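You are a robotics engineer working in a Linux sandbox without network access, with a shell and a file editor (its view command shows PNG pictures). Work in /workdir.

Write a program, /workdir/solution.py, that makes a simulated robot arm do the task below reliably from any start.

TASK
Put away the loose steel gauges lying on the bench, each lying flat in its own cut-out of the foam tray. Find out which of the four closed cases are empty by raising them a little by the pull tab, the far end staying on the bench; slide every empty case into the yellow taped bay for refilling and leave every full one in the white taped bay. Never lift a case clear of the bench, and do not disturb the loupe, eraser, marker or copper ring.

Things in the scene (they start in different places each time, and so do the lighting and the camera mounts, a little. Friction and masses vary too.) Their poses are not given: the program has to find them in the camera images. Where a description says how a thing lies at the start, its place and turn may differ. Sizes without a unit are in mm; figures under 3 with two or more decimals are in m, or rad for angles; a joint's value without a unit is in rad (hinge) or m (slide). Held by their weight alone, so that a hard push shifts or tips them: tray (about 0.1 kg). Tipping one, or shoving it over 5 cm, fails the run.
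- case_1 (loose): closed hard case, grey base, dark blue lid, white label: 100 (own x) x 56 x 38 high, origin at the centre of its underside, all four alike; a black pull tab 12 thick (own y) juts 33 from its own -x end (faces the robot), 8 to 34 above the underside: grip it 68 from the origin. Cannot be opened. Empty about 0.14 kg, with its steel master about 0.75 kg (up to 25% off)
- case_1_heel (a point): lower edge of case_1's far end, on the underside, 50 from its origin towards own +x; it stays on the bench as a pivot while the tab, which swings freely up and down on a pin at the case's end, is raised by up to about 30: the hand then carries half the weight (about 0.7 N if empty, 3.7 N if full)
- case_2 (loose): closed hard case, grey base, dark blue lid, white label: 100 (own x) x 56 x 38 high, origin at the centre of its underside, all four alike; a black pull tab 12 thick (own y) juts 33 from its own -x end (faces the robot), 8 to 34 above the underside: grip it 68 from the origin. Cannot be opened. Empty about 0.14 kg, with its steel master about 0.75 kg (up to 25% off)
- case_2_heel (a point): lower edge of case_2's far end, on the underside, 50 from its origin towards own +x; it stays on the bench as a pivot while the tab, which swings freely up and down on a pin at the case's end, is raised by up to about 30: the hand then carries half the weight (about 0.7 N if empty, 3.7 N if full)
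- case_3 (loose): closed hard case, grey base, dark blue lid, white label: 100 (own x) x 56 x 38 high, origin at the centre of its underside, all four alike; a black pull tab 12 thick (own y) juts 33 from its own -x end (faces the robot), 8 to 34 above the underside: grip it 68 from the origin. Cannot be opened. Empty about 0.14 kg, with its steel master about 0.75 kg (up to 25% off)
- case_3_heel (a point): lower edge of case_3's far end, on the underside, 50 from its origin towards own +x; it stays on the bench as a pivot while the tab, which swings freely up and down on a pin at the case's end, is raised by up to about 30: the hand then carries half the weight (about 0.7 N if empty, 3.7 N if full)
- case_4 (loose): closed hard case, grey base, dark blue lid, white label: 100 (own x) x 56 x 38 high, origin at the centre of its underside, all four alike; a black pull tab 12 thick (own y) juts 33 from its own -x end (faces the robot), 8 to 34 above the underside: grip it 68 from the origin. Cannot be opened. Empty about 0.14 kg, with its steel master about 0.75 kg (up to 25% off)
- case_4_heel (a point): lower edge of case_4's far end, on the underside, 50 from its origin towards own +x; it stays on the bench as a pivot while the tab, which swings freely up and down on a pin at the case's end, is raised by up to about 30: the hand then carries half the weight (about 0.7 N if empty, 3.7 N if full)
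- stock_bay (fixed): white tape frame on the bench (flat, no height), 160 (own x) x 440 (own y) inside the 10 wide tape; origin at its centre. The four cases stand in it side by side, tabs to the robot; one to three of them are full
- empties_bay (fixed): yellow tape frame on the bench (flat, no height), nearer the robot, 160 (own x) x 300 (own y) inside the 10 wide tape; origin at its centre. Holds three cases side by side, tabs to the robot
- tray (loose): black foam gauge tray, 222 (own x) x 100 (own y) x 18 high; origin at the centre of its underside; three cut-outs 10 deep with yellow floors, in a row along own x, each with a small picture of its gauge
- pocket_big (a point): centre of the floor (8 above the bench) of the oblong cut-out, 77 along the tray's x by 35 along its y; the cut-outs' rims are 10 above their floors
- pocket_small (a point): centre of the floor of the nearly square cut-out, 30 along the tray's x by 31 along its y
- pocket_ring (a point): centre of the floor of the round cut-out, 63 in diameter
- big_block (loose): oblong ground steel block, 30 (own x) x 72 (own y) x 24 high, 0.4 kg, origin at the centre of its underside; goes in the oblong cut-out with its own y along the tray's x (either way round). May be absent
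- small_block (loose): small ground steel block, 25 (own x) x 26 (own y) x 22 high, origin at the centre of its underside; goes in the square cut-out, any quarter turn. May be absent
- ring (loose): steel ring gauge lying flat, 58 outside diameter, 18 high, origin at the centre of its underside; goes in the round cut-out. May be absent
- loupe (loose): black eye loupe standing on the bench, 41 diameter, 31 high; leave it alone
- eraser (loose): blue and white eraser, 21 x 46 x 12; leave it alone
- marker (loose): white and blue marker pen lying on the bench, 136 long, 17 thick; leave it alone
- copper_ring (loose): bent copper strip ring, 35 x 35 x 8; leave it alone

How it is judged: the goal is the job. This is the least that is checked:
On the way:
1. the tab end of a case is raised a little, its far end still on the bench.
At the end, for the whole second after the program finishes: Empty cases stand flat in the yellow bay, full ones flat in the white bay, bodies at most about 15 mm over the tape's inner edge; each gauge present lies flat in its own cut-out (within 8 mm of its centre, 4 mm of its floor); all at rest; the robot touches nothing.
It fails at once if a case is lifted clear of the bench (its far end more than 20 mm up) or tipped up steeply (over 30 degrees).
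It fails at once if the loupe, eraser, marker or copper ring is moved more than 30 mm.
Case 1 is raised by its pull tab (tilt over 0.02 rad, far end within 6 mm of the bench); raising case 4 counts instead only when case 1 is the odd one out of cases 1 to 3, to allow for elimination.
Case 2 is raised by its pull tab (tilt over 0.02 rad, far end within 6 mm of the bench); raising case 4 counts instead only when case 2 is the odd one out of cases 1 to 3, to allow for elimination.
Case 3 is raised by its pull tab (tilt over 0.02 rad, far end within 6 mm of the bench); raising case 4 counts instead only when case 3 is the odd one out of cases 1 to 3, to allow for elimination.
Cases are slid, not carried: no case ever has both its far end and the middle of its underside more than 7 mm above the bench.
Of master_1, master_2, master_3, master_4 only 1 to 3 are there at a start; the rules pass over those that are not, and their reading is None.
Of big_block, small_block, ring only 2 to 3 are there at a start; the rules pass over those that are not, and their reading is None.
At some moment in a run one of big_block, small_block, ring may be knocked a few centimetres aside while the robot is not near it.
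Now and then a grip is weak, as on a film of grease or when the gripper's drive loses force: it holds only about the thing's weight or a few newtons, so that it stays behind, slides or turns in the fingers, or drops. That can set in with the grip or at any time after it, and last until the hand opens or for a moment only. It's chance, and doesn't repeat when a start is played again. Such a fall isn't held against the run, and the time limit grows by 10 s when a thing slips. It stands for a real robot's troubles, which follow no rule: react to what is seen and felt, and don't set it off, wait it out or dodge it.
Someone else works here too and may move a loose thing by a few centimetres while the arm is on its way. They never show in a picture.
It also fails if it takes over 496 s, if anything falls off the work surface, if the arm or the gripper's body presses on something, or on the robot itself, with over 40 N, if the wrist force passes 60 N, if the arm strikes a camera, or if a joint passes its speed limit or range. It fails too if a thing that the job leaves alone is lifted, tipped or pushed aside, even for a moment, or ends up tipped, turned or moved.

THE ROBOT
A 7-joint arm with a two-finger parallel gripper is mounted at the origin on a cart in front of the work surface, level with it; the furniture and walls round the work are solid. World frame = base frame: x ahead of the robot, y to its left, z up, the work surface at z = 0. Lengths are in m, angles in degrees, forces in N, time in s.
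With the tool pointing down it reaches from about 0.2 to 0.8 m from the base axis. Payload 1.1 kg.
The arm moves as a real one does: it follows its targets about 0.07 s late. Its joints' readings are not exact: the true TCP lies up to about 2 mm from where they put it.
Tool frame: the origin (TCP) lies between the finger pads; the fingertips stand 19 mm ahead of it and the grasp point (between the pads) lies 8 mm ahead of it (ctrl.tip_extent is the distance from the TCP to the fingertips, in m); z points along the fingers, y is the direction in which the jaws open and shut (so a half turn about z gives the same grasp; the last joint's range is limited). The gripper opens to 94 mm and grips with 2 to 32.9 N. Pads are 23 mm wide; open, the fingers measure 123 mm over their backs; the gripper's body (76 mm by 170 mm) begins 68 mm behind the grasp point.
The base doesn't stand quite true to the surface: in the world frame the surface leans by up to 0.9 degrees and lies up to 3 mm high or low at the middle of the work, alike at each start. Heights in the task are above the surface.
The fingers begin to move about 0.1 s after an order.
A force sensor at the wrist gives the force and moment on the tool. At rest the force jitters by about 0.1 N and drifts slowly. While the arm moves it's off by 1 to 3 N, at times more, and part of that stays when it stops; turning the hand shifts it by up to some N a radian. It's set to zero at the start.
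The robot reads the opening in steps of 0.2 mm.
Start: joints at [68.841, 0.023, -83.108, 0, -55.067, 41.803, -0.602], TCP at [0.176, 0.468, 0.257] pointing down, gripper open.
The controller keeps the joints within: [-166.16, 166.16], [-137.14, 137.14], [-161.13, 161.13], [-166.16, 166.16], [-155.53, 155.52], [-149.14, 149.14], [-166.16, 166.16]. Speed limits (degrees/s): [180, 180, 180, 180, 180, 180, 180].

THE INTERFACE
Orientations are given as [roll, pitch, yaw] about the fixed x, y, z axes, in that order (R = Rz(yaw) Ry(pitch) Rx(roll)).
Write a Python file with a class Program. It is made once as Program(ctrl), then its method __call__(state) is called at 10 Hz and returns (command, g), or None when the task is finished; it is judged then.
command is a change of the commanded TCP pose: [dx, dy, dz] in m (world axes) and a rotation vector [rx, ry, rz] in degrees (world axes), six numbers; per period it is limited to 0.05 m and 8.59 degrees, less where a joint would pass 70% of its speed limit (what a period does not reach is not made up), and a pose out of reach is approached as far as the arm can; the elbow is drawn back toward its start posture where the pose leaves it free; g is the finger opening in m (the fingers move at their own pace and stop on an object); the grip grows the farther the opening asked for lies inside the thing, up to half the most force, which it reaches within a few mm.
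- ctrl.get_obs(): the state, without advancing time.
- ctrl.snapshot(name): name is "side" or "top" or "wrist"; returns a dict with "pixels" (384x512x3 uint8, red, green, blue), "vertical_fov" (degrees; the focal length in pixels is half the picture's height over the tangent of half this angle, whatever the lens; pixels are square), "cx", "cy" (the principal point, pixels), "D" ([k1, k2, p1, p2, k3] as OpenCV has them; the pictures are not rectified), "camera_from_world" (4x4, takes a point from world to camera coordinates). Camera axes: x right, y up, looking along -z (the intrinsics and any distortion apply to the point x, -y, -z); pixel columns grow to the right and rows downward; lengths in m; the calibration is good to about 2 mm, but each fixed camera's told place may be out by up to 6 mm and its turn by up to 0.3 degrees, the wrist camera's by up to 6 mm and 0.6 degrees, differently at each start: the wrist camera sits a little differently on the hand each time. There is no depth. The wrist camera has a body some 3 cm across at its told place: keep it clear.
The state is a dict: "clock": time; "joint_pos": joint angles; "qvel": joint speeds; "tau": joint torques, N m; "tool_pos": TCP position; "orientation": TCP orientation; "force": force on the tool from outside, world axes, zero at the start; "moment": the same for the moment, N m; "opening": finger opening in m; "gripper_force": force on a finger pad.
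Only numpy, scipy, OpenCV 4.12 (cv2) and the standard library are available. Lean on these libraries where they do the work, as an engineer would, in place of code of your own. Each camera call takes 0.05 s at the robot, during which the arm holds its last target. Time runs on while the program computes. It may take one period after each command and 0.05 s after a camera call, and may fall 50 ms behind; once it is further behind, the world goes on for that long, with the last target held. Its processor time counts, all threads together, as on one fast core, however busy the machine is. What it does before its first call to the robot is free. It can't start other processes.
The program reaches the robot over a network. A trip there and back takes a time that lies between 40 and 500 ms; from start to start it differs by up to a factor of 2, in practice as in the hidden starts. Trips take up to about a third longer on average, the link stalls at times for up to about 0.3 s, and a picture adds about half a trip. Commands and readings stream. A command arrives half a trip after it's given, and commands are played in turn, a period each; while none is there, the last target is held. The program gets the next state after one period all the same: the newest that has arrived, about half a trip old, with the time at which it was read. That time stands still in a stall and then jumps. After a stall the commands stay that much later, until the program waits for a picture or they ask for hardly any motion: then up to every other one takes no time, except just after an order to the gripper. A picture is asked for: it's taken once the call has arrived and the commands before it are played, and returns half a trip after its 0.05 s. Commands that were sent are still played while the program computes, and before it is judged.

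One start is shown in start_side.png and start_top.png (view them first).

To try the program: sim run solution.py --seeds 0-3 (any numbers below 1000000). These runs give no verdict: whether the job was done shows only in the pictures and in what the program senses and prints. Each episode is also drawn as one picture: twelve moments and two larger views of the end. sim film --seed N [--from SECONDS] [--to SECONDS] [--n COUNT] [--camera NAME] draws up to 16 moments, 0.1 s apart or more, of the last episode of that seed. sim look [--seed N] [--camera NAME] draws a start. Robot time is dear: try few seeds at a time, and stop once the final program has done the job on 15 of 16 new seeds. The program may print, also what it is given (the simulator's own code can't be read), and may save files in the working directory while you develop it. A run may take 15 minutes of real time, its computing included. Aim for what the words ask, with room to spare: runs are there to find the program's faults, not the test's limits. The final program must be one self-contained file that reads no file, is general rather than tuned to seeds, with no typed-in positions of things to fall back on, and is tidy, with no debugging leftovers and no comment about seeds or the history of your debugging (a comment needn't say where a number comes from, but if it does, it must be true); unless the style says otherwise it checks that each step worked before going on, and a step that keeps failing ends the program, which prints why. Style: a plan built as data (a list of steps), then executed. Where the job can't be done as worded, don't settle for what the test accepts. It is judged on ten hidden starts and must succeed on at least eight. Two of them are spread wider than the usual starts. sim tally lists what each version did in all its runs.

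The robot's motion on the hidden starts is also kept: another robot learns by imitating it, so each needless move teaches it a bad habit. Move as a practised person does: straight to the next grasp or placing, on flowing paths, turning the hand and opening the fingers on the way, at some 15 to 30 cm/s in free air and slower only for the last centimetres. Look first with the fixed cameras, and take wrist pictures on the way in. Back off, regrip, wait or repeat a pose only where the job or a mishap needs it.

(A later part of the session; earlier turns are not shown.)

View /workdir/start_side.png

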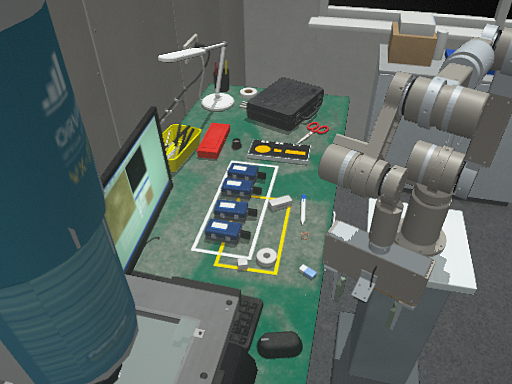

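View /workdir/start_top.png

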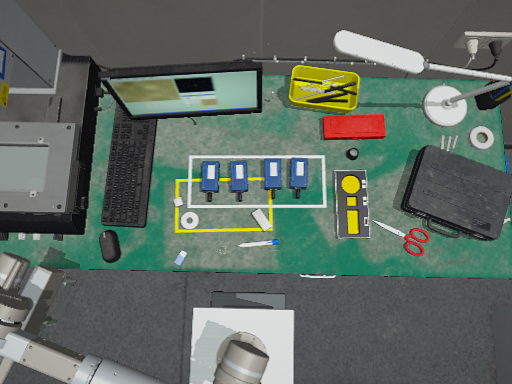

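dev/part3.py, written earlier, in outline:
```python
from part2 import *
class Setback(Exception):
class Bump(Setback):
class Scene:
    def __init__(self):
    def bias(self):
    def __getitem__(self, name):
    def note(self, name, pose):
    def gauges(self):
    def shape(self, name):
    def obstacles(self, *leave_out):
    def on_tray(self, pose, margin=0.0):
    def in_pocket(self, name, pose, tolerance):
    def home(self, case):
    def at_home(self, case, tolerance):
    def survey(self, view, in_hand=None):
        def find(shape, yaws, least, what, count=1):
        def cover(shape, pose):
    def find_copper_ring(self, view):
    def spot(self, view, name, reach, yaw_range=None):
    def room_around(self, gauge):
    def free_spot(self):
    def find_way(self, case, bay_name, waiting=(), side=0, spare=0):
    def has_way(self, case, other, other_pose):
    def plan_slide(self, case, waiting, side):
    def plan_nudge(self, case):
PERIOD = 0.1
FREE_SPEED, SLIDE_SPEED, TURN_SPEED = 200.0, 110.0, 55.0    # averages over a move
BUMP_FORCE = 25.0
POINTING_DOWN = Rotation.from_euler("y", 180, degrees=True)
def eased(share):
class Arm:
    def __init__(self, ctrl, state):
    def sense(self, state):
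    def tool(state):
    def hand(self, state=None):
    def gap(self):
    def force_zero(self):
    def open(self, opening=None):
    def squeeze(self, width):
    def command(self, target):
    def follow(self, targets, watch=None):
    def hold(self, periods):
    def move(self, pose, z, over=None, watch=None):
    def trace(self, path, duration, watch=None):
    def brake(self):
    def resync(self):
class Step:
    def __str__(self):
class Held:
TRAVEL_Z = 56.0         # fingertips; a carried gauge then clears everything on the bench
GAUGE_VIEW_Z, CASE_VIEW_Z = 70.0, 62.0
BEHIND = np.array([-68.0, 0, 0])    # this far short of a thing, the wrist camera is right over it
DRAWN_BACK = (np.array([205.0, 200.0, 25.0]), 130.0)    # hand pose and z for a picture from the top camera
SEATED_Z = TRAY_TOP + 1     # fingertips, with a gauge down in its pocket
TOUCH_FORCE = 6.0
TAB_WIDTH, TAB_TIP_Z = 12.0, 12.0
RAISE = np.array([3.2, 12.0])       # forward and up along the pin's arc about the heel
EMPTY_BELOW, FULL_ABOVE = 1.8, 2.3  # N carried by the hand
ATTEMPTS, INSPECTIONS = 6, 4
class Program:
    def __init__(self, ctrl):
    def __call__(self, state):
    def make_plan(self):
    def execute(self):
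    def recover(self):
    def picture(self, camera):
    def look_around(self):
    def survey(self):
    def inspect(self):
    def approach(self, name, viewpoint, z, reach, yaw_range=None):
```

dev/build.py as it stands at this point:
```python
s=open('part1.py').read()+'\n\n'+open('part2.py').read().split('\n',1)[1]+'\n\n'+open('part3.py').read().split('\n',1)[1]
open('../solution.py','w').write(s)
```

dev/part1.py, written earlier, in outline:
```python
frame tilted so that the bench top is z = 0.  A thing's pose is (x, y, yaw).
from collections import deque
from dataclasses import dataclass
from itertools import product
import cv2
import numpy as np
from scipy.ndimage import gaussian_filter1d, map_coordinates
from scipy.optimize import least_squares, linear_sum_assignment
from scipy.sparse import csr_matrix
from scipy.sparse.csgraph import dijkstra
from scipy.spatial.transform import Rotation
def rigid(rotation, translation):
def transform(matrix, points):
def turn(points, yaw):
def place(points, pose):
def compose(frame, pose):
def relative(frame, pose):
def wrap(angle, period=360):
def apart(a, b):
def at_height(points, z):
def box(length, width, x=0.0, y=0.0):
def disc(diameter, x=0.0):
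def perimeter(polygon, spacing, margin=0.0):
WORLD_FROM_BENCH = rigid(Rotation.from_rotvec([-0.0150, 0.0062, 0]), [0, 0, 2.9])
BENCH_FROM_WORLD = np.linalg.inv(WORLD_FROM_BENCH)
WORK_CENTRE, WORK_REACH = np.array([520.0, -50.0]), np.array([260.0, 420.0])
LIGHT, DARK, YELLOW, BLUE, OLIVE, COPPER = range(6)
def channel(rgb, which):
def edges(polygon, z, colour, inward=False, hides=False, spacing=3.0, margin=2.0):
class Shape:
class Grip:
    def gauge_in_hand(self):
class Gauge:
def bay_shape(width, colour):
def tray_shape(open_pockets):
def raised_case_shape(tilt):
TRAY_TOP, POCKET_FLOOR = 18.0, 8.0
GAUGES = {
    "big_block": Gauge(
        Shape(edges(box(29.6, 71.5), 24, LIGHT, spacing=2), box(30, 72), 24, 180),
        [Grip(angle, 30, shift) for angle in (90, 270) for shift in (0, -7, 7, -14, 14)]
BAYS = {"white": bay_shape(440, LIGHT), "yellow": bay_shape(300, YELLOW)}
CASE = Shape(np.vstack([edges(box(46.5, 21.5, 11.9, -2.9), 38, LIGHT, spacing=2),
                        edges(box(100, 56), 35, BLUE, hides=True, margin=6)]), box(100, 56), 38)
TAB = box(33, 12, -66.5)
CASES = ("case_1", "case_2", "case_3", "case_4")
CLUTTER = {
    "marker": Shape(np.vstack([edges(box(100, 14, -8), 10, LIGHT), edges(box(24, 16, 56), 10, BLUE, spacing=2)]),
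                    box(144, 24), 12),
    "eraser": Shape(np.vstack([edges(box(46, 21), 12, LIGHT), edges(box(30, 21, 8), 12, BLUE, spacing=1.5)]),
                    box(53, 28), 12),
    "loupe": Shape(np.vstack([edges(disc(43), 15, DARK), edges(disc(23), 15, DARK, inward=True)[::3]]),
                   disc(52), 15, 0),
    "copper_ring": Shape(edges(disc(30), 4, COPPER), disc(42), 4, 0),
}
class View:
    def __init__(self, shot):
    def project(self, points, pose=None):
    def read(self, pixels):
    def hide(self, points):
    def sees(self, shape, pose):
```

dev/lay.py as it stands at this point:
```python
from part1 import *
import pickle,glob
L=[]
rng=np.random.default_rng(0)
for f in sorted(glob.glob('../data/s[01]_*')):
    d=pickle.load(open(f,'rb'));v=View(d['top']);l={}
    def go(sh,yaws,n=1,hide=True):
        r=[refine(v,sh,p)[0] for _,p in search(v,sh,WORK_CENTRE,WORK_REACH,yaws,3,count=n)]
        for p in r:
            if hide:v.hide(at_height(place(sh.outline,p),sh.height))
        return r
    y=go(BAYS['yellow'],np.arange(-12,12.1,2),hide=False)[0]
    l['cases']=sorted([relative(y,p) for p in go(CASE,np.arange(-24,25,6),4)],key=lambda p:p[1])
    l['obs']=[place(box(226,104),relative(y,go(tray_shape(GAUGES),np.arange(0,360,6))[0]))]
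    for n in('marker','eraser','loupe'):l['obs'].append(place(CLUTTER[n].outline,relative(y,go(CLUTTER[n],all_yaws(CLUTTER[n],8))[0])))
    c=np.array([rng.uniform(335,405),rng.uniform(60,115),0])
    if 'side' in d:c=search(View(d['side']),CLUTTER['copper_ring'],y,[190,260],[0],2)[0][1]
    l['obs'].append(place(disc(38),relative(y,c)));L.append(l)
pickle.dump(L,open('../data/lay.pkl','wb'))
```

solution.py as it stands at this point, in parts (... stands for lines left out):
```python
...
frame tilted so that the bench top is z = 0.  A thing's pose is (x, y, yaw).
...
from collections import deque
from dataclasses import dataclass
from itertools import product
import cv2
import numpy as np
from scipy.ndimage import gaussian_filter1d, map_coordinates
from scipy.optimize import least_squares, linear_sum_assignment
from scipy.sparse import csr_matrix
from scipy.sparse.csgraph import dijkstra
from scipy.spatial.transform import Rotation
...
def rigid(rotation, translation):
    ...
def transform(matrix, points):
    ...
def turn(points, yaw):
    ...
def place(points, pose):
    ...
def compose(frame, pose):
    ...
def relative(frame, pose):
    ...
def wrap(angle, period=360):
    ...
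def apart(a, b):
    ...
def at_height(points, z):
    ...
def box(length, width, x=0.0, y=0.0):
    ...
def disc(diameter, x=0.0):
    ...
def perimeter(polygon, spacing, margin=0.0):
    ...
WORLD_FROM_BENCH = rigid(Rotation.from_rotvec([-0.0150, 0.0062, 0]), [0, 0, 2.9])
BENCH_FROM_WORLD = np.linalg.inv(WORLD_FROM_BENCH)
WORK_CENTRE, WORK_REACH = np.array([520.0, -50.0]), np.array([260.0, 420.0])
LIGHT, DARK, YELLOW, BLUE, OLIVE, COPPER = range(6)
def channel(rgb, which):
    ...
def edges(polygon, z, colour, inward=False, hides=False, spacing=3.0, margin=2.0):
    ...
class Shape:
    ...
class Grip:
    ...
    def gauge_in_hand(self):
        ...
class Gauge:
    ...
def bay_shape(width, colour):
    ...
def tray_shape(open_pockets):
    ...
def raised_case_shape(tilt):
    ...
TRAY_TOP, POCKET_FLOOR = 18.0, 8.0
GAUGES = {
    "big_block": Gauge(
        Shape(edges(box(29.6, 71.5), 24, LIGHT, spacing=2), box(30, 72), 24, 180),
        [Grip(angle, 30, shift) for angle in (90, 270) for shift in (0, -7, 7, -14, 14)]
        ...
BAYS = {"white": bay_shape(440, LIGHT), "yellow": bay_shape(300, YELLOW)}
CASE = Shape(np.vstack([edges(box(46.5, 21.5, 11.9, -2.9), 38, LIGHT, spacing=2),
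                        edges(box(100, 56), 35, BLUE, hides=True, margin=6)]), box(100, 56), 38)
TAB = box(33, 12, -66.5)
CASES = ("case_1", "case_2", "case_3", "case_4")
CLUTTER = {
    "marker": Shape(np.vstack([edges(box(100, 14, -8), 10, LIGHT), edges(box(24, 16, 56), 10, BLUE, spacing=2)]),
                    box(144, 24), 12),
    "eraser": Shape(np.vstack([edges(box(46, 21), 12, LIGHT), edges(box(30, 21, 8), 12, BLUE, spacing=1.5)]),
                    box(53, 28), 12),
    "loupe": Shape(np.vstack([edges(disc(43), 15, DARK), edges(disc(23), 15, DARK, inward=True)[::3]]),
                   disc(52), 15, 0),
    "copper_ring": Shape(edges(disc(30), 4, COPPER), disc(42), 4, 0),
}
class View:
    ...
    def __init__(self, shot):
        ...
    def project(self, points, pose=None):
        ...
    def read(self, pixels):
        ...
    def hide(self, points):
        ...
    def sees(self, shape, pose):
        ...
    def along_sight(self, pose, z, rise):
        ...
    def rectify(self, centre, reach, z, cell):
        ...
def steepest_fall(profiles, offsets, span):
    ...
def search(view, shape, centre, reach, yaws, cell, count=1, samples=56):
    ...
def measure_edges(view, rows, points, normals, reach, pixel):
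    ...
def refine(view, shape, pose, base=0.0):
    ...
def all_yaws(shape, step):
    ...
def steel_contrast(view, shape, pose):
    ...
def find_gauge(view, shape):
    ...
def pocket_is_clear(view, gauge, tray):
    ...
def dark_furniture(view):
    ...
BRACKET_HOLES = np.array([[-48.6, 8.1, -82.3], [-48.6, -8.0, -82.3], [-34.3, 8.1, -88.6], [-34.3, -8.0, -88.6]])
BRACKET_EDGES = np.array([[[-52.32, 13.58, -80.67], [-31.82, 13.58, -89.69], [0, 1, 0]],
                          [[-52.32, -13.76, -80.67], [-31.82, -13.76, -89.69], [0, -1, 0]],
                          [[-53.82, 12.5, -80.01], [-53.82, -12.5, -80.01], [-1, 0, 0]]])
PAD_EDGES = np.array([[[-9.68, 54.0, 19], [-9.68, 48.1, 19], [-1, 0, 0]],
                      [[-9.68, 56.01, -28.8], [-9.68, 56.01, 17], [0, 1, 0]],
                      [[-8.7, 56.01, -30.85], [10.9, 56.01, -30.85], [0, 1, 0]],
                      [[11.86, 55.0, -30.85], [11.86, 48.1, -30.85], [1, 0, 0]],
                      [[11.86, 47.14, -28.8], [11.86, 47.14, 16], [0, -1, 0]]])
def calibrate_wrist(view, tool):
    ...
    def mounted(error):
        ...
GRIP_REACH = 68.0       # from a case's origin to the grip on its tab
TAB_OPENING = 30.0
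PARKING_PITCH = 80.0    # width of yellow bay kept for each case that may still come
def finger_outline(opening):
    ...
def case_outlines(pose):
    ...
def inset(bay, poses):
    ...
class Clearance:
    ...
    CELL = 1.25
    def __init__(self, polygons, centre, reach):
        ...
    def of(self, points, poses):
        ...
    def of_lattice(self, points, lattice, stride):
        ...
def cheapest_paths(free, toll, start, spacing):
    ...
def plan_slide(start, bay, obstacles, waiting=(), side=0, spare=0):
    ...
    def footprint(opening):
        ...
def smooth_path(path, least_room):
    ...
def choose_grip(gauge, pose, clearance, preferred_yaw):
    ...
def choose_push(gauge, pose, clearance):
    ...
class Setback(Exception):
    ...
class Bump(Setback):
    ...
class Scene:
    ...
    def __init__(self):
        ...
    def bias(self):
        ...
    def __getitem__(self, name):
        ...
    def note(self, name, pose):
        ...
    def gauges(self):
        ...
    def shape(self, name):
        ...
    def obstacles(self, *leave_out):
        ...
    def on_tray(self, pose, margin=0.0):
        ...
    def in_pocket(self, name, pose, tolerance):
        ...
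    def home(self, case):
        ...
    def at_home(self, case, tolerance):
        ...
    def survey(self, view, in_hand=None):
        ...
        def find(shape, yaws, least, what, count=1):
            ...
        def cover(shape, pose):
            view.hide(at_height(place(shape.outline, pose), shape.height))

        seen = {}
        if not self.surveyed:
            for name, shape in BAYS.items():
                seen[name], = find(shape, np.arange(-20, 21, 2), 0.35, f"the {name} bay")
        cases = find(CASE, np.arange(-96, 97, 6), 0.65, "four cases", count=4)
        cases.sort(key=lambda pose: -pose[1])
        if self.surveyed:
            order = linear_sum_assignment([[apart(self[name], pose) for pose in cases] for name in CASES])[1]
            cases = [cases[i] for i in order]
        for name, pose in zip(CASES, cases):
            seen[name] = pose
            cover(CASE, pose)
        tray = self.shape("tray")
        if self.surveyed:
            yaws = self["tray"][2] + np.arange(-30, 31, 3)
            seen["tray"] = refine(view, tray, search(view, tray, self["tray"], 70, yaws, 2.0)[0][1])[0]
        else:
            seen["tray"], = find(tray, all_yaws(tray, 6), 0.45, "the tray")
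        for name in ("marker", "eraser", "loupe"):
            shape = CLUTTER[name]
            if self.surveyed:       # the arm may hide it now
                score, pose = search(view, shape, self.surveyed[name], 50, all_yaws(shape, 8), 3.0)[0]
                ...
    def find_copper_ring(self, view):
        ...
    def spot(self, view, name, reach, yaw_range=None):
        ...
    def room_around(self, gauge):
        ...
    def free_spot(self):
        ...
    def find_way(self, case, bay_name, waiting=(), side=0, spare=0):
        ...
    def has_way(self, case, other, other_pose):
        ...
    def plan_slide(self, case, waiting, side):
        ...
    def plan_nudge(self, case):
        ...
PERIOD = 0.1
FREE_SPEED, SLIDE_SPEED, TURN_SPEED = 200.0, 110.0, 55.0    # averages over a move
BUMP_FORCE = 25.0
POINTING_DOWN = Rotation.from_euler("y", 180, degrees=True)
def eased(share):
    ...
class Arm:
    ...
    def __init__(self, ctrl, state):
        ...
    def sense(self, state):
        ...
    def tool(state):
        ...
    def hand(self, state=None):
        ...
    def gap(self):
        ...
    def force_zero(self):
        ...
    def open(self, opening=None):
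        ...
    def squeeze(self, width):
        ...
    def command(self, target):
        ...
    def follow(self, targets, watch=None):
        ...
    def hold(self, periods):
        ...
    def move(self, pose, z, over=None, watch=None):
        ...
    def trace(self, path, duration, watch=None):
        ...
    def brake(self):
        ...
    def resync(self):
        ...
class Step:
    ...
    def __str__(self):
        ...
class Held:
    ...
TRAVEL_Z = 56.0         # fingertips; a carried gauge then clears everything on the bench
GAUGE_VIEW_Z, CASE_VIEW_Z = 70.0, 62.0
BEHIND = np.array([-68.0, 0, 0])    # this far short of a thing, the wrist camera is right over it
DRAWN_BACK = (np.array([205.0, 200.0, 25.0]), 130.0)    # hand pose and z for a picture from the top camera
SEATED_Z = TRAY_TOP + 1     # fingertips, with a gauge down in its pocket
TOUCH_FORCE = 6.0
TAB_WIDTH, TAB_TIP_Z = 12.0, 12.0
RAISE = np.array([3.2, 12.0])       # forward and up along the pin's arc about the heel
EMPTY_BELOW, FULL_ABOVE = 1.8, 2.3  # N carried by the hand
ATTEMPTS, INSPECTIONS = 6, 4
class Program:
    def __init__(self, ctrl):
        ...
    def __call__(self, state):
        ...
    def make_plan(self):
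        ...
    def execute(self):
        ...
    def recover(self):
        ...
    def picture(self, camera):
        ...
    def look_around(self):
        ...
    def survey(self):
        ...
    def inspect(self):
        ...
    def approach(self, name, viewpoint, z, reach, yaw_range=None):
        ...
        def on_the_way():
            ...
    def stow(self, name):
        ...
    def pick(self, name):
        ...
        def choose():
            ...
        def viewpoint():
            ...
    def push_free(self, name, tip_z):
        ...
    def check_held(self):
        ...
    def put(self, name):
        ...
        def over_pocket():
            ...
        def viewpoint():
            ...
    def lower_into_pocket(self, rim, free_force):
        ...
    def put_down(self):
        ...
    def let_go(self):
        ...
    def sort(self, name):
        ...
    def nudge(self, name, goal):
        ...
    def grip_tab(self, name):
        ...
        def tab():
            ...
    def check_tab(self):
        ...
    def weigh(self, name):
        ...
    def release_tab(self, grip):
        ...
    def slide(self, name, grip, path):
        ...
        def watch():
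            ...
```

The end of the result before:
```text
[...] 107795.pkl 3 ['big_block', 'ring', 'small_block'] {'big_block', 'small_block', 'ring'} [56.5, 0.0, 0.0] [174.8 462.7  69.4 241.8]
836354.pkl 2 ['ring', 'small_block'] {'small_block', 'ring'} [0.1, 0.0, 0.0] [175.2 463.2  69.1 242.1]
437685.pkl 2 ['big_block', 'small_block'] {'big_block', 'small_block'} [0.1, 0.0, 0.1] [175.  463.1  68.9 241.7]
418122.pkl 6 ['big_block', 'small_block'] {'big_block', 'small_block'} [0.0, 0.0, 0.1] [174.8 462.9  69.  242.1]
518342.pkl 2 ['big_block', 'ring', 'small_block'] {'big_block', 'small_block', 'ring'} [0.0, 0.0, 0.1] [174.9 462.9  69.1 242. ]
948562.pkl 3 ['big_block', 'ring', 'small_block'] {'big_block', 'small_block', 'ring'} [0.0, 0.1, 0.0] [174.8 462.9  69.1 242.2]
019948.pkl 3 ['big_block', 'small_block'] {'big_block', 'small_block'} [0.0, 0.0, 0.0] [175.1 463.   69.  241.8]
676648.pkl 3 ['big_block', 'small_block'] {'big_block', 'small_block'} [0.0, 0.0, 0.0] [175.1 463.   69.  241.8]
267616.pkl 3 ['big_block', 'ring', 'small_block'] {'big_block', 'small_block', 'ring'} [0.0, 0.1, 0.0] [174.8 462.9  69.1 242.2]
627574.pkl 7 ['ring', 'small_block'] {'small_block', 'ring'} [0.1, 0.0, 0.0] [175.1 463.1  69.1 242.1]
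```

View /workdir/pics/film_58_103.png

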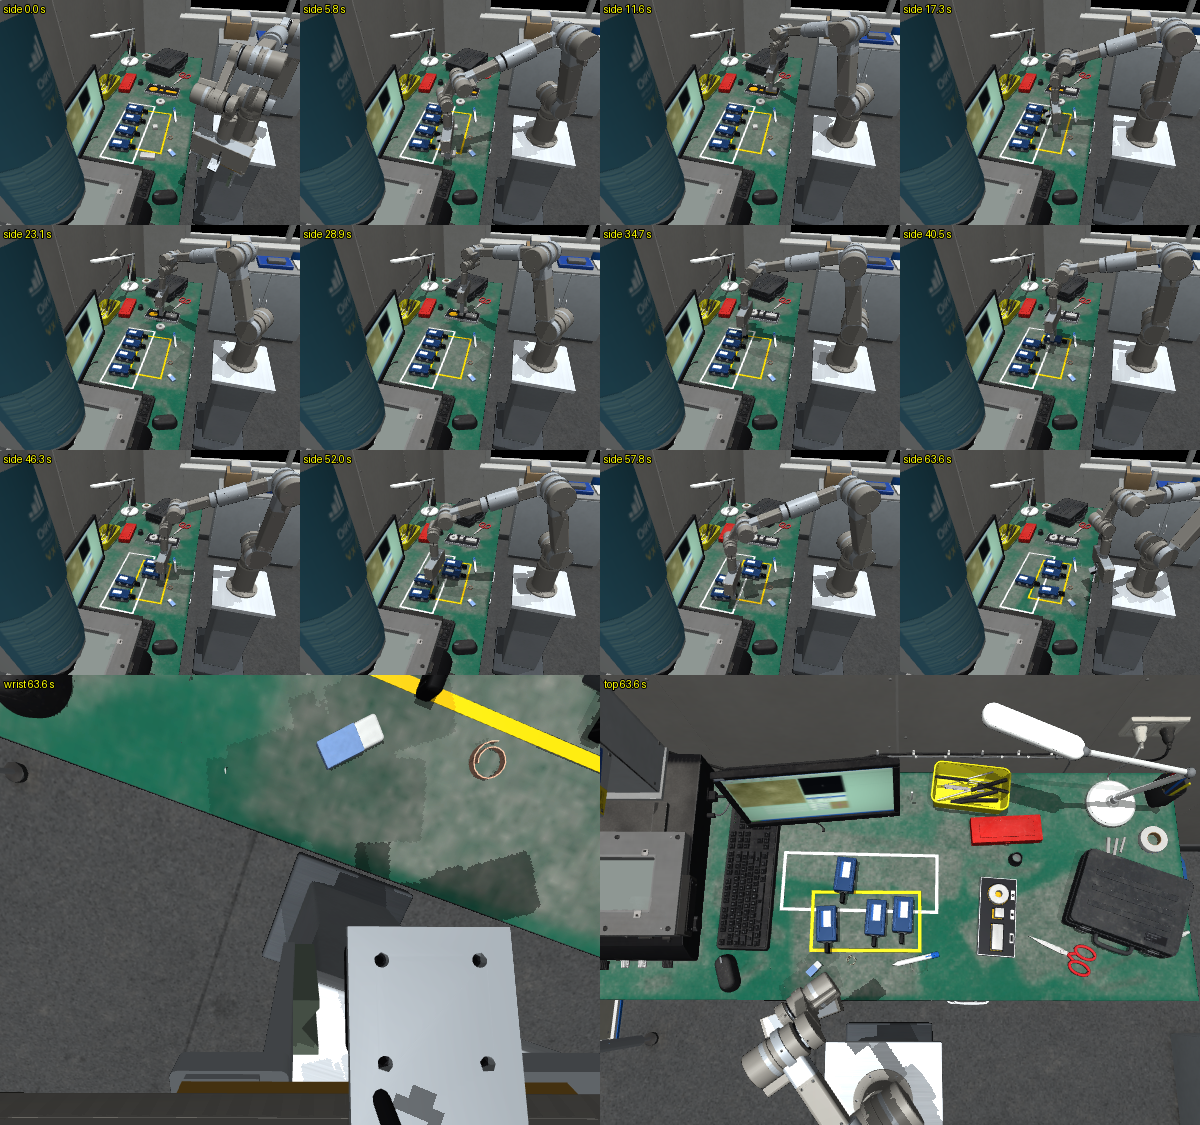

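```bash
cd /workdir/dev; cat > d3.py <<'EOF'
from part3 import *
import pickle,glob
np.set_printoptions(precision=2,suppress=True,linewidth=200)
L=pickle.load(open(glob.glob('../data/r_*107795.pkl')[0],'rb'))
tops=[p for p in L['pics'] if p[0]=='top']
for t in tops:
    print(search(View(t[1]),CLUTTER['marker'],WORK_CENTRE,WORK_REACH,all_yaws(CLUTTER['marker'],8),3.0,count=3))
cv2.imwrite('../pics/z.png',np.hstack([cv2.resize(t[1]['pixels'][100:330,120:400,::-1],None,fx=2,fy=2) for t in tops]))
for f in sorted(glob.glob('../data/r_*')):
    L=pickle.load(open(f,'rb'));t=[p for p in L['pics'] if p[0]=='top'][0]
    print(f[-10:],[[round(s,2) for s,_ in search(View(t[1]),CLUTTER[n],WORK_CENTRE,WORK_REACH,all_yaws(CLUTTER[n],8),3.0,count=2)] for n in ('marker','eraser','loupe')])
EOF
OMP_NUM_THREADS=1 python3 d3.py
```

View /workdir/pics/z.png

```text
[(0.8881654143333435, array([370., -56., 296.])), (0.7866830229759216, array([ 508., -101.,  272.])), (0.7770641446113586, array([508.,  55.,  88.]))]
[(0.8934263586997986, array([367.,  -2., 328.])), (0.7872790098190308, array([ 508., -101.,  272.])), (0.776634693145752, array([508.,  55.,  88.]))]
[(0.8919689059257507, array([367.,  -2., 328.])), (0.788305938243866, array([ 508., -101.,  272.])), (0.7818098664283752, array([511., -59.,  88.]))]
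008083.pkl [[0.91, 0.77], [0.85, 0.62], [0.9, 0.67]]
095131.pkl [[0.91, 0.76], [0.86, 0.66], [0.89, 0.54]]
090113.pkl [[0.91, 0.76], [0.82, 0.57], [0.91, 0.56]]
324584.pkl [[0.89, 0.75], [0.84, 0.56], [0.92, 0.55]]
132428.pkl [[0.91, 0.76], [0.83, 0.58], [0.88, 0.46]]
456640.pkl [[0.91, 0.76], [0.83, 0.58], [0.88, 0.46]]
770090.pkl [[0.91, 0.76], [0.82, 0.57], [0.91, 0.56]]
967192.pkl [[0.92, 0.76], [0.83, 0.62], [0.92, 0.58]]
787797.pkl [[0.9, 0.78], [0.82, 0.63], [0.92, 0.57]]
958573.pkl [[0.87, 0.77], [0.81, 0.66], [0.9, 0.6]]
107795.pkl [[0.89, 0.79], [0.86, 0.64], [0.91, 0.66]]
836354.pkl [[0.9, 0.77], [0.78, 0.58], [0.92, 0.51]]
437685.pkl [[0.9, 0.8], [0.85, 0.58], [0.88, 0.54]]
418122.pkl [[0.88, 0.75], [0.87, 0.59], [0.9, 0.52]]
518342.pkl [[0.9, 0.81], [0.83, 0.64], [0.88, 0.57]]
948562.pkl [[0.91, 0.76], [0.83, 0.58], [0.88, 0.46]]
019948.pkl [[0.89, 0.75], [0.84, 0.56], [0.92, 0.55]]
676648.pkl [[0.89, 0.75], [0.84, 0.56], [0.92, 0.55]]
267616.pkl [[0.91, 0.76], [0.83, 0.58], [0.88, 0.46]]
627574.pkl [[0.89, 0.77], [0.85, 0.58], [0.88, 0.54]]
```

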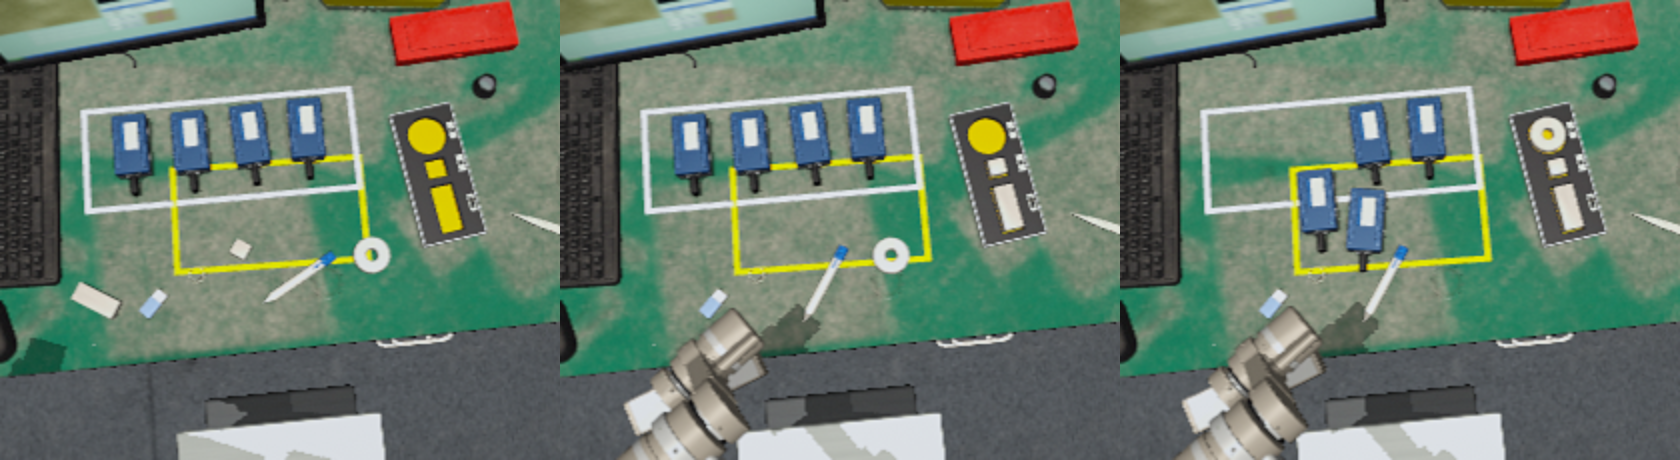

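```bash
cd /workdir/dev; cat > d4.py <<'EOF'
from part3 import *
import pickle,glob
L=pickle.load(open(glob.glob('../data/r_*107795.pkl')[0],'rb'))
n=[p[2] for p in L['pics'] if p[0]=='top'][1]
pts=place(perimeter(box(136,17),4)[0],np.array([370.,-56,296]))
low=[(np.hypot(*(pts-h[:2]).T).min(),h[3],s['clock']) for s,_,_,h in L['st'][:n] if h[3]<38]
print(min(low))
EOF
OMP_NUM_THREADS=1 python3 d4.py; sed -i 's/search(view, shape, self.surveyed\[name\], 50, all_yaws/search(view, shape, self.surveyed[name], 70, all_yaws/' part3.py; python3 build.py; cd ..; awk 'length>120{print FNR": "length}' solution.py; md5sum solution.py; sim run solution.py --seeds 104-107
```

```text
(np.float64(76.05390979820672), np.float64(18.960365648891656), 23.2583)
b9be097aff1dba500fb15bcea5885733  solution.py
seed 104: ran (59.22 s, 0.78 s of it while the program computed)
  peaks (forces smoothed over 0.04 s; joint_speed as a share of its limit): {'wrist_N': 5.2, 'joint_speed': 0.39}; upsets: ['big_block knocked at 31.0 s']
  printed:
    case_1 loads the hand with 3.9 N: full
    case_2 loads the hand with 1.0 N: empty
    case_3 loads the hand with 1.2 N: empty
    case_4 loads the hand with 3.5 N: full
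    Done. Stowed: big_block, small_block. Empty: case_2, case_3.
seed 105: ran (61.03 s, 0.96 s of it while the program computed)
  peaks (forces smoothed over 0.04 s; joint_speed as a share of its limit): {'wrist_N': 5.18, 'joint_speed': 0.29}; upsets: ['big_block was moved 29 mm at 3.9 s', 'big_block knocked at 31.1 s']
  printed:
    case_1 loads the hand with 3.8 N: full
    case_2 loads the hand with 1.2 N: empty
    case_3 loads the hand with 0.9 N: empty
    case_4 loads the hand with 4.2 N: full
    Done. Stowed: big_block, small_block. Empty: case_2, case_3.
seed 106: ran (65.15 s, 0.84 s of it while the program computed)
  peaks (forces smoothed over 0.04 s; joint_speed as a share of its limit): {'wrist_N': 5.14, 'joint_speed': 0.43}; upsets: ['big_block knocked at 48.2 s']
  printed:
    case_1 loads the hand with 0.8 N: empty
    case_2 loads the hand with 4.4 N: full
    case_3 loads the hand with 4.2 N: full
    case_4 loads the hand with 4.5 N: full
    Done. Stowed: big_block, ring, small_block. Empty: case_1.
seed 107: ran (72.16 s, 0.72 s of it while the program computed)
  peaks (forces smoothed over 0.04 s; joint_speed as a share of its limit): {'wrist_N': 5.15, 'joint_speed': 0.24}; upsets: ['small_block knocked at 54.8 s']
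  printed:
    case_1 loads the hand with 1.2 N: empty
    case_2 loads the hand with 3.2 N: full
    case_3 loads the hand with 0.8 N: empty
    case_4 loads the hand with 3.3 N: full
    Done. Stowed: big_block, ring, small_block. Empty: case_1, case_3.
seed 104 drawn, picture: /workdir/pics/film_63_104.png
seed 105 drawn, picture: /workdir/pics/film_63_105.png
seed 106 drawn, picture: /workdir/pics/film_63_106.png
seed 107 drawn, picture: /workdir/pics/film_63_107.png
4 run
```

```bash
cd /workdir; sim run solution.py --seeds 108-111; for s in 104 105 106 107 108 109 110 111; do sim look --seed $s --camera top; done
```

```text
seed 108: ran (61.88 s, 0.74 s of it while the program computed)
  peaks (forces smoothed over 0.04 s; joint_speed as a share of its limit): {'wrist_N': 5.18, 'joint_speed': 0.33}; upsets: ['big_block was moved 27 mm at 3.8 s', 'big_block knocked at 57.6 s']
  printed:
    case_1 loads the hand with 0.9 N: empty
    case_2 loads the hand with 3.3 N: full
    case_3 loads the hand with 0.8 N: empty
    case_4 loads the hand with 1.0 N: empty
    Done. Stowed: big_block, small_block. Empty: case_1, case_3, case_4.
seed 109: ran (65.05 s, 0.72 s of it while the program computed)
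  peaks (forces smoothed over 0.04 s; joint_speed as a share of its limit): {'wrist_N': 5.09, 'joint_speed': 0.22}
  printed:
    case_1 loads the hand with 4.1 N: full
    case_2 loads the hand with 3.6 N: full
    case_3 loads the hand with 0.8 N: empty
    case_4 loads the hand with 3.1 N: full
    Done. Stowed: big_block, ring, small_block. Empty: case_3.
seed 110: ran (78.1 s, 0.86 s of it while the program computed)
  peaks (forces smoothed over 0.04 s; joint_speed as a share of its limit): {'wrist_N': 5.09, 'joint_speed': 0.48}; upsets: ['small_block knocked at 52.2 s']
  printed:
    33.8 s, stow small_block: the small_block slipped out of the fingers
    case_1 loads the hand with 4.0 N: full
    case_2 loads the hand with 3.5 N: full
    case_3 loads the hand with 3.4 N: full
    case_4 loads the hand with 1.0 N: empty
    Done. Stowed: big_block, ring, small_block. Empty: case_4.
seed 111: ran (66.5 s, 0.69 s of it while the program computed)
  peaks (forces smoothed over 0.04 s; joint_speed as a share of its limit): {'wrist_N': 5.25, 'joint_speed': 0.22}; upsets: ['big_block knocked at 30.8 s']
  printed:
    case_4 loads the hand with 3.5 N: full
    case_3 loads the hand with 3.4 N: full
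    case_2 loads the hand with 1.0 N: empty
    case_1 loads the hand with 4.0 N: full
    56.3 s, stow small_block: there is no room for the fingers beside the small_block
    57.9 s, stow small_block: there is no room for the fingers beside the small_block
    59.5 s, stow small_block: there is no room for the fingers beside the small_block
    61.2 s, stow small_block: there is no room for the fingers beside the small_block
    62.8 s, stow small_block: there is no room for the fingers beside the small_block
    64.5 s, stow small_block: there is no room for the fingers beside the small_block
    Stopped: 'stow small_block' failed 6 times.
seed 108 drawn, picture: /workdir/pics/film_67_108.png
seed 109 drawn, picture: /workdir/pics/film_67_109.png
seed 110 drawn, picture: /workdir/pics/film_67_110.png
seed 111 drawn, picture: /workdir/pics/film_67_111.png
4 run
picture: /workdir/pics/look_4.png
picture: /workdir/pics/look_5.png
picture: /workdir/pics/look_6.png
picture: /workdir/pics/look_7.png
picture: /workdir/pics/look_8.png
picture: /workdir/pics/look_9.png
picture: /workdir/pics/look_10.png
picture: /workdir/pics/look_11.png
```

View /workdir/pics/film_67_111.png

View /workdir/pics/look_11.png

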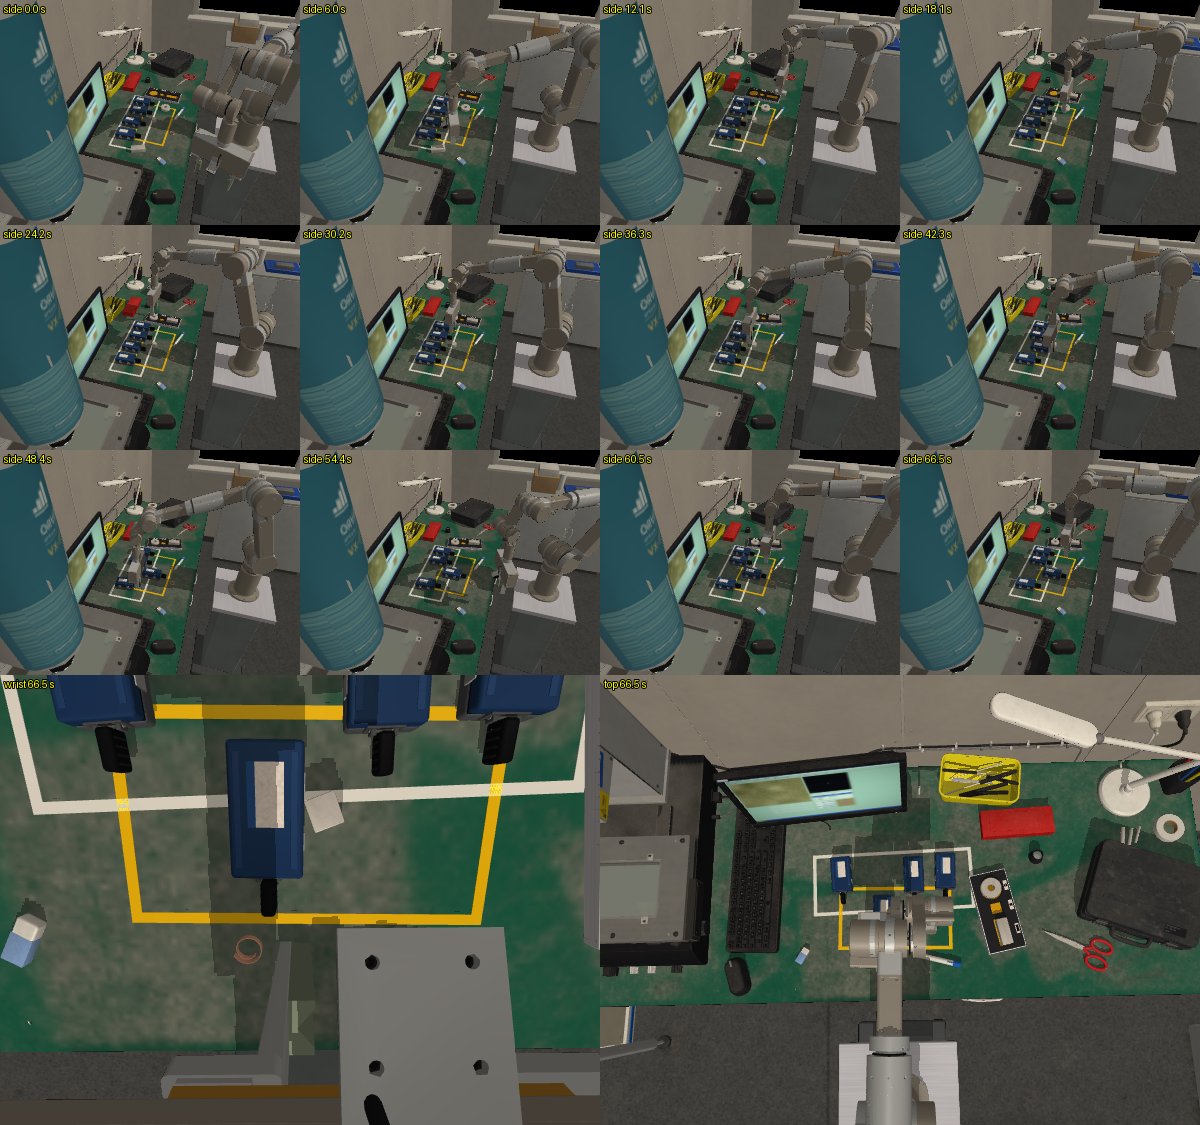

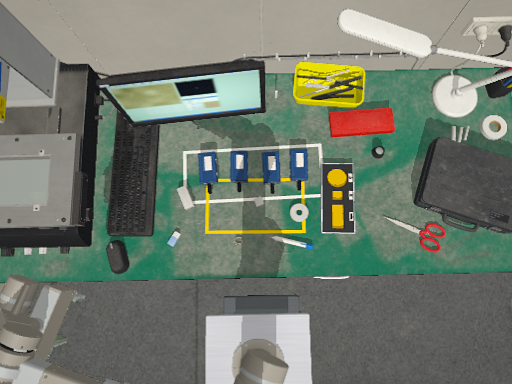

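```bash
cd /workdir/dev; cat > d5.py <<'EOF'
from part3 import *
import pickle,glob
np.set_printoptions(precision=3,suppress=True,linewidth=200)
for f in sorted(glob.glob('../data/r_*'))[-9:]:
    L=pickle.load(open(f,'rb'))
    for t in L['pics'][:2]:
        s=t[1];print(t[0],s['vertical_fov'],s['cx'],s['cy'],s['D'],View(s).pose[:3,3])
d=pickle.load(open(sorted(glob.glob('../data/s0_*'))[0],'rb'));print(type(d),d.keys() if hasattr(d,'keys') else len(d))
EOF
OMP_NUM_THREADS=1 python3 d5.py; cd ..; time sim look --seed 100 --camera top; python3 -c "
import cv2,pickle,numpy as np
L=pickle.load(open('data/r_1799223003285627574.pkl','rb'));a=L['pics'][0][1]['pixels'][:,:,::-1].astype(int);b=cv2.imread('pics/look_12.png').astype(int);print(b.shape,np.abs(a-b).mean(),a.mean((0,1)),b.mean((0,1)))"; sim --help
```

```text
top 49.74338327860215 258.8750660221234 189.5415256651472 [-0.015  0.     0.     0.     0.   ] [ 264.238  -17.869 1344.738]
side 49.71948591614968 255.76017719174087 196.29789573411793 [-0.054  0.     0.     0.     0.   ] [274.942 930.775 907.812]
top 49.74338327860215 258.8750660221234 189.5415256651472 [-0.015  0.     0.     0.     0.   ] [ 241.366  -18.009 1347.439]
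side 49.71948591614968 255.76017719174087 196.29789573411793 [-0.054  0.     0.     0.     0.   ] [231.85  930.388 885.857]
top 49.74338327860215 258.8750660221234 189.5415256651472 [-0.015  0.     0.     0.     0.   ] [ 269.982  -31.997 1336.86 ]
side 49.71948591614968 255.76017719174087 196.29789573411793 [-0.054  0.     0.     0.     0.   ] [267.159 943.868 895.819]
top 49.74338327860215 258.8750660221234 189.5415256651472 [-0.015  0.     0.     0.     0.   ] [ 236.673  -26.992 1343.786]
side 49.71948591614968 255.76017719174087 196.29789573411793 [-0.054  0.     0.     0.     0.   ] [239.608 915.719 899.879]
top 49.74338327860215 258.8750660221234 189.5415256651472 [-0.015  0.     0.     0.     0.   ] [ 271.616  -33.024 1347.009]
side 49.71948591614968 255.76017719174087 196.29789573411793 [-0.054  0.     0.     0.     0.   ] [238.375 933.727 907.088]
top 49.74338327860215 258.8750660221234 189.5415256651472 [-0.015  0.     0.     0.     0.   ] [ 272.329  -26.864 1319.822]
side 49.71948591614968 255.76017719174087 196.29789573411793 [-0.054  0.     0.     0.     0.   ] [245.346 942.506 915.879]
top 49.74338327860215 258.8750660221234 189.5415256651472 [-0.015  0.     0.     0.     0.   ] [ 272.329  -26.864 1319.822]
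side 49.71948591614968 255.76017719174087 196.29789573411793 [-0.054  0.     0.     0.     0.   ] [245.346 942.506 915.879]
top 49.74338327860215 258.8750660221234 189.5415256651472 [-0.015  0.     0.     0.     0.   ] [ 271.616  -33.024 1347.009]
side 49.71948591614968 255.76017719174087 196.29789573411793 [-0.054  0.     0.     0.     0.   ] [238.375 933.727 907.088]
top 49.74338327860215 258.8750660221234 189.5415256651472 [-0.015  0.     0.     0.     0.   ] [ 239.175  -22.964 1338.612]
side 49.71948591614968 255.76017719174087 196.29789573411793 [-0.054  0.     0.     0.     0.   ] [246.943 937.69  886.331]
<class 'dict'> dict_keys(['st', 'top', 'side', 'wrist'])
picture: /workdir/pics/look_12.png
(384, 512, 3) 0.7864837646484375 [ 98.57294718 109.4002889   99.66022237] [ 98.5728302  109.40415446  99.66334534]
usage: sim [-h] {run,look,film,tally} ...

positional arguments:
  {run,look,film,tally}

options:
  -h, --help            show this help message and exit

real	0m1.934s
user	0m0.050s
sys	0m0.015s
```

```bash
cd /workdir; mkdir -p data/looks; for s in 111 $(seq 200 339); do p=$(sim look --seed $s --camera top | sed 's/picture: //'); mv $p data/looks/top_$s.png; done; ls data/looks | wc -l
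cd dev; cat > lk.py <<'EOF'
from part3 import *
import pickle,glob
refs=[]
sift=cv2.SIFT_create(contrastThreshold=0.01)
def feat(rgb):
    g=cv2.resize(cv2.cvtColor(rgb,cv2.COLOR_RGB2GRAY),None,fx=2,fy=2,interpolation=cv2.INTER_CUBIC)
    k,d=sift.detectAndCompute(g,None);return (np.array([p.pt for p in k])+.5)/2-.5,d
for f in sorted(glob.glob('../data/s0_*'))[:8]:
    s=pickle.load(open(f,'rb'))['top'];v=View(s);p,d=feat(s['pixels'])
    r=(p-v.centre)/v.focal;r=r/(1+v.k1*(r**2).sum(1,keepdims=True));ray=np.c_[r[:,0],-r[:,1],-np.ones(len(r))]@v.pose[:3,:3].T
    P=v.pose[:3,3]-ray*v.pose[2,3]/ray[:,2:]
    ok=(P[:,0]>265)&(P[:,0]<900)&(P[:,1]<520)&(P[:,1]>-900);refs.append((P[ok],d[ok]))
K=np.array([[v.focal,0,s['cx']],[0,v.focal,s['cy']],[0,0,1]]);out={}
for f in sorted(glob.glob('../data/looks/top_*')):
    rgb=cv2.imread(f)[:,:,::-1].copy();p,d=feat(rgb);A=[];B=[]
    for P,D in refs:
        for a,b in cv2.BFMatcher().knnMatch(D,d,k=2):
            if a.distance<.7*b.distance:A.append(P[a.queryIdx]);B.append(p[a.trainIdx])
    ok,r,t,inl=cv2.solvePnPRansac(np.array(A),np.array(B),K,np.array(s['D'],float),reprojectionError=2.0,iterationsCount=500)
    C=np.diag([1,-1,-1,1.])@rigid(Rotation.from_rotvec(r.ravel()),t.ravel())@BENCH_FROM_WORLD;C[:3,3]/=1000
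    sh=dict(s,pixels=rgb,camera_from_world=C);out[int(f[-7:-4])]=sh
    c=View(sh).pose[:3,3]
    if len(inl)<100 or abs(c[2]-1340)>50 or abs(c[0]-255)>60:print(f,len(inl),c)
pickle.dump(out,open('../data/looks.pkl','wb'))
EOF
OMP_NUM_THREADS=1 python3 lk.py
cat > det.py <<'EOF'
import part1,part3
from part3 import *
import pickle,glob,time
from multiprocessing import Pool
S=pickle.load(open('../data/looks.pkl','rb'))
for i,f in enumerate(sorted(glob.glob('../data/s[01]_*'))):S[i]=pickle.load(open(f,'rb'))['top']
def one(k):
    log=[]
    def fg(view,shape):
        c=[]
        for score,pose in search(view,shape,WORK_CENTRE,WORK_REACH,all_yaws(shape,10),3.0,count=4):
            pose,ag=refine(view,shape,pose);ct=steel_contrast(view,shape,pose);c.append((score+min(ct,80)/200,score,ct,ag,pose))
        c.sort(key=lambda a:-a[0]);log.append(c);return find_gauge(view,shape)
    part3.find_gauge=fg
    sc=Scene()
    try:sc.survey(View(S[k]))
    except Setback as e:print(k,e);return k,None,None
    return k,log,sc.surveyed
if __name__=='__main__':
    R=Pool(8).map(one,sorted(S));pickle.dump(R,open('../data/det.pkl','wb'))
    for j,n in enumerate(GAUGES):
        print(n,'best',np.sort([round(l[j][0][0],2) for k,l,_ in R if l]))
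        print(' second',np.sort([round(l[j][1][0],2) for k,l,_ in R if l])[-12:])
    print([k for k,l,s in R if l and sum(n in s for n in GAUGES)<2])
    print([l for k,l,s in R if k==111][0][2])
EOF
OMP_NUM_THREADS=1 OPENBLAS_NUM_THREADS=1 python3 det.py
```

```text
141
../data/looks/top_111.png 1995 [ 352.27226402  -62.51924983 1342.58067948]
../data/looks/top_212.png 2365 [ 187.24907354  -20.35758932 1334.32667906]
../data/looks/top_236.png 3368 [ 340.93395524  -53.98424621 1371.42759875]
../data/looks/top_240.png 2716 [ 323.63072559  -45.63887525 1340.03313908]
../data/looks/top_270.png 3667 [ 318.62982767  -49.59977022 1356.08435428]
../data/looks/top_298.png 2680 [ 325.20788364  -67.70932593 1340.64260357]
../data/looks/top_306.png 2568 [ 178.01035463  -17.06148131 1322.29741247]
../data/looks/top_315.png 2993 [ 321.37449311  -49.01637093 1333.04127514]
../data/looks/top_334.png 1858 [ 340.12973338  -51.14894847 1364.13830782]
big_block best [0.62       0.63       0.66000003 0.67000002 0.67000002 0.68000001
 0.68000001 0.69       0.69999999 0.69999999 0.69999999 0.70999998
 0.72000003 0.72000003 0.73000002 0.74000001 0.75       0.81
 0.82999998 0.82999998 0.82999998 0.82999998 0.85000002 0.86000001
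 0.87       0.91000003 0.91000003 0.91000003 0.92000002 0.94
 0.98000002 1.03999996 1.04999995 1.07000005 1.07000005 1.16
 1.17999995 1.17999995 1.19       1.19000006 1.19000006 1.23000002
 1.24000001 1.25       1.25       1.25999999 1.25999999 1.25999999
 1.25999999 1.26       1.26       1.26999998 1.26999998 1.26999998
 1.26999998 1.26999998 1.27       1.27999997 1.27999997 1.27999997
 1.27999997 1.28       1.28999996 1.28999996 1.28999996 1.28999996
 1.28999996 1.28999996 1.28999996 1.29999995 1.29999995 1.29999995
 1.29999995 1.29999995 1.29999995 1.3        1.30999994 1.30999994
 1.30999994 1.31       1.31       1.31       1.31       1.31
 1.32       1.32       1.32       1.32       1.32       1.32
 1.32       1.32       1.32       1.32000005 1.32000005 1.32000005
 1.32000005 1.32000005 1.32000005 1.32000005 1.32000005 1.33
 1.33       1.33       1.33       1.33       1.33       1.33
 1.33       1.33       1.33       1.33       1.33       1.33
 1.33       1.33       1.33       1.33       1.33       1.33
 1.33       1.33000004 1.33000004 1.33000004 1.33000004 1.33000004
 1.33000004 1.34       1.34       1.34       1.34       1.34
 1.34       1.34       1.34       1.34       1.34       1.34
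 1.34       1.34       1.34       1.34       1.34       1.34
 1.34       1.34       1.34       1.34       1.34       1.34
 1.34       1.34       1.34       1.34       1.34       1.35
 1.35       1.35       1.35       1.35       1.35       1.35
 1.35       1.35       1.35       1.35       1.35       1.35
 1.35       1.35       1.36       1.36       1.36       1.36
 1.37      ]
 second [0.91 0.92 0.92 0.93 0.93 0.94 0.94 0.94 0.99 1.   1.01 1.08]
ring best [0.46000001 0.52999997 0.52999997 0.54000002 0.55000001 0.55000001
 0.55000001 0.55000001 0.57999998 0.57999998 0.57999998 0.57999998
 0.58999997 0.60000002 0.60000002 0.60000002 0.60000002 0.60000002
 0.61000001 0.61000001 0.61000001 0.61000001 0.62       0.62
 0.62       0.62       0.62       0.62       0.62       0.63
 0.63       0.63       0.64999998 0.64999998 0.64999998 0.67000002
 0.72000003 1.07000005 1.16999996 1.23       1.24000001 1.26
 1.29       1.29999995 1.31       1.31       1.31       1.33
 1.33000004 1.33000004 1.34       1.34       1.34       1.34
 1.34       1.35       1.35       1.35       1.35       1.35
 1.35       1.35       1.35000002 1.36       1.36       1.36
 1.36       1.36       1.36       1.36       1.36       1.36
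 1.36       1.36       1.36       1.36       1.36       1.36
 1.36       1.36       1.36       1.36       1.36       1.36
 1.36       1.36       1.36       1.36       1.36       1.36
 1.36       1.36       1.36       1.36       1.36       1.36
 1.36       1.36       1.36       1.36       1.36       1.36
 1.36       1.36       1.36       1.36000001 1.36000001 1.37
 1.37       1.37       1.37       1.37       1.37       1.37
 1.37       1.37       1.37       1.37       1.37       1.37
 1.37       1.37       1.37       1.37       1.37       1.37
 1.37       1.37       1.37       1.37       1.37       1.37
 1.37       1.37       1.37       1.37       1.37       1.37
 1.37       1.37       1.37       1.37       1.37       1.37
 1.37       1.37       1.37       1.37       1.37       1.37
 1.37       1.37       1.37       1.37       1.37       1.37
 1.38       1.38       1.38       1.38       1.38       1.38
 1.38       1.38       1.38       1.38       1.38       1.38
 1.38       1.38       1.38       1.38       1.38       1.38
 1.38      ]
 second [0.65 0.66 0.67 0.67 0.67 0.68 0.68 0.69 0.7  0.71 0.72 0.75]
small_block best [0.63999999 0.69999999 0.69999999 0.73000002 0.73000002 0.75
 0.75       0.75999999 0.75999999 0.75999999 0.75999999 0.76999998
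 0.77999997 0.77999997 0.77999997 0.77999997 0.77999997 0.79000002
 0.79000002 0.79000002 0.80000001 0.81       0.81       0.85000002
 0.88       0.88999999 0.89999998 0.91000003 0.91000003 0.92000002
 0.95999998 0.97000003 1.         1.00999999 1.02999997 1.14
 1.15999997 1.15999997 1.16       1.16999996 1.17999995 1.19000006
 1.19000006 1.2        1.21       1.21000004 1.21000004 1.23
 1.24000001 1.24000001 1.24000001 1.24000001 1.25       1.25
 1.25       1.25       1.25999999 1.25999999 1.25999999 1.25999999
 1.26999998 1.26999998 1.26999998 1.26999998 1.26999998 1.26999998
 1.27       1.27999997 1.27999997 1.27999997 1.27999997 1.27999997
 1.27999997 1.27999997 1.27999997 1.27999997 1.27999997 1.27999997
 1.27999997 1.27999997 1.28       1.28999996 1.28999996 1.28999996
 1.29999995 1.29999995 1.29999995 1.29999995 1.29999995 1.29999995
 1.30999994 1.30999994 1.30999994 1.30999994 1.30999994 1.30999994
 1.30999994 1.30999994 1.30999994 1.30999994 1.30999994 1.30999994
 1.31       1.32       1.32       1.32       1.32       1.32
 1.32       1.32       1.32       1.32000005 1.32000005 1.32000005
 1.32000005 1.32000005 1.32000005 1.32000005 1.33       1.33
 1.33       1.33       1.33       1.33       1.33       1.33
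 1.33       1.33       1.33       1.33       1.33       1.33
 1.33000004 1.33000004 1.34       1.34       1.34       1.34
 1.34       1.34       1.34       1.34       1.34       1.34
 1.34       1.34       1.34       1.34       1.34       1.34
 1.34       1.34       1.34       1.34       1.34       1.34
 1.34       1.35       1.35       1.35       1.35       1.35
 1.35       1.35       1.35       1.35       1.36       1.36
 1.36       1.36       1.36       1.36       1.36       1.36
 1.36      ]
 second [1.01 1.01 1.02 1.02 1.05 1.06 1.06 1.07 1.08 1.08 1.09 1.09]
[215, 234, 235, 287]
[(np.float32(0.9158326), 0.6708477139472961, np.float32(48.99697), np.float64(0.8164704172741775), array([502.44103301, -14.75648391,  19.53257048])), (np.float32(0.8625574), 0.6781085133552551, np.float32(36.889782), np.float64(0.7417443724584445), array([ 555.21900302, -126.45774838,   -7.89854474])), (np.float32(0.78137875), 0.6607714891433716, np.float32(24.121445), np.float64(0.7887586203576654), array([551.70373373, 306.52346371,  71.84512085])), (np.float32(0.6592414), 0.6742823719978333, np.float32(-3.008194), np.float64(0.6943337096270779), array([515.35967546, -49.17647006,  36.21780725]))]
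```

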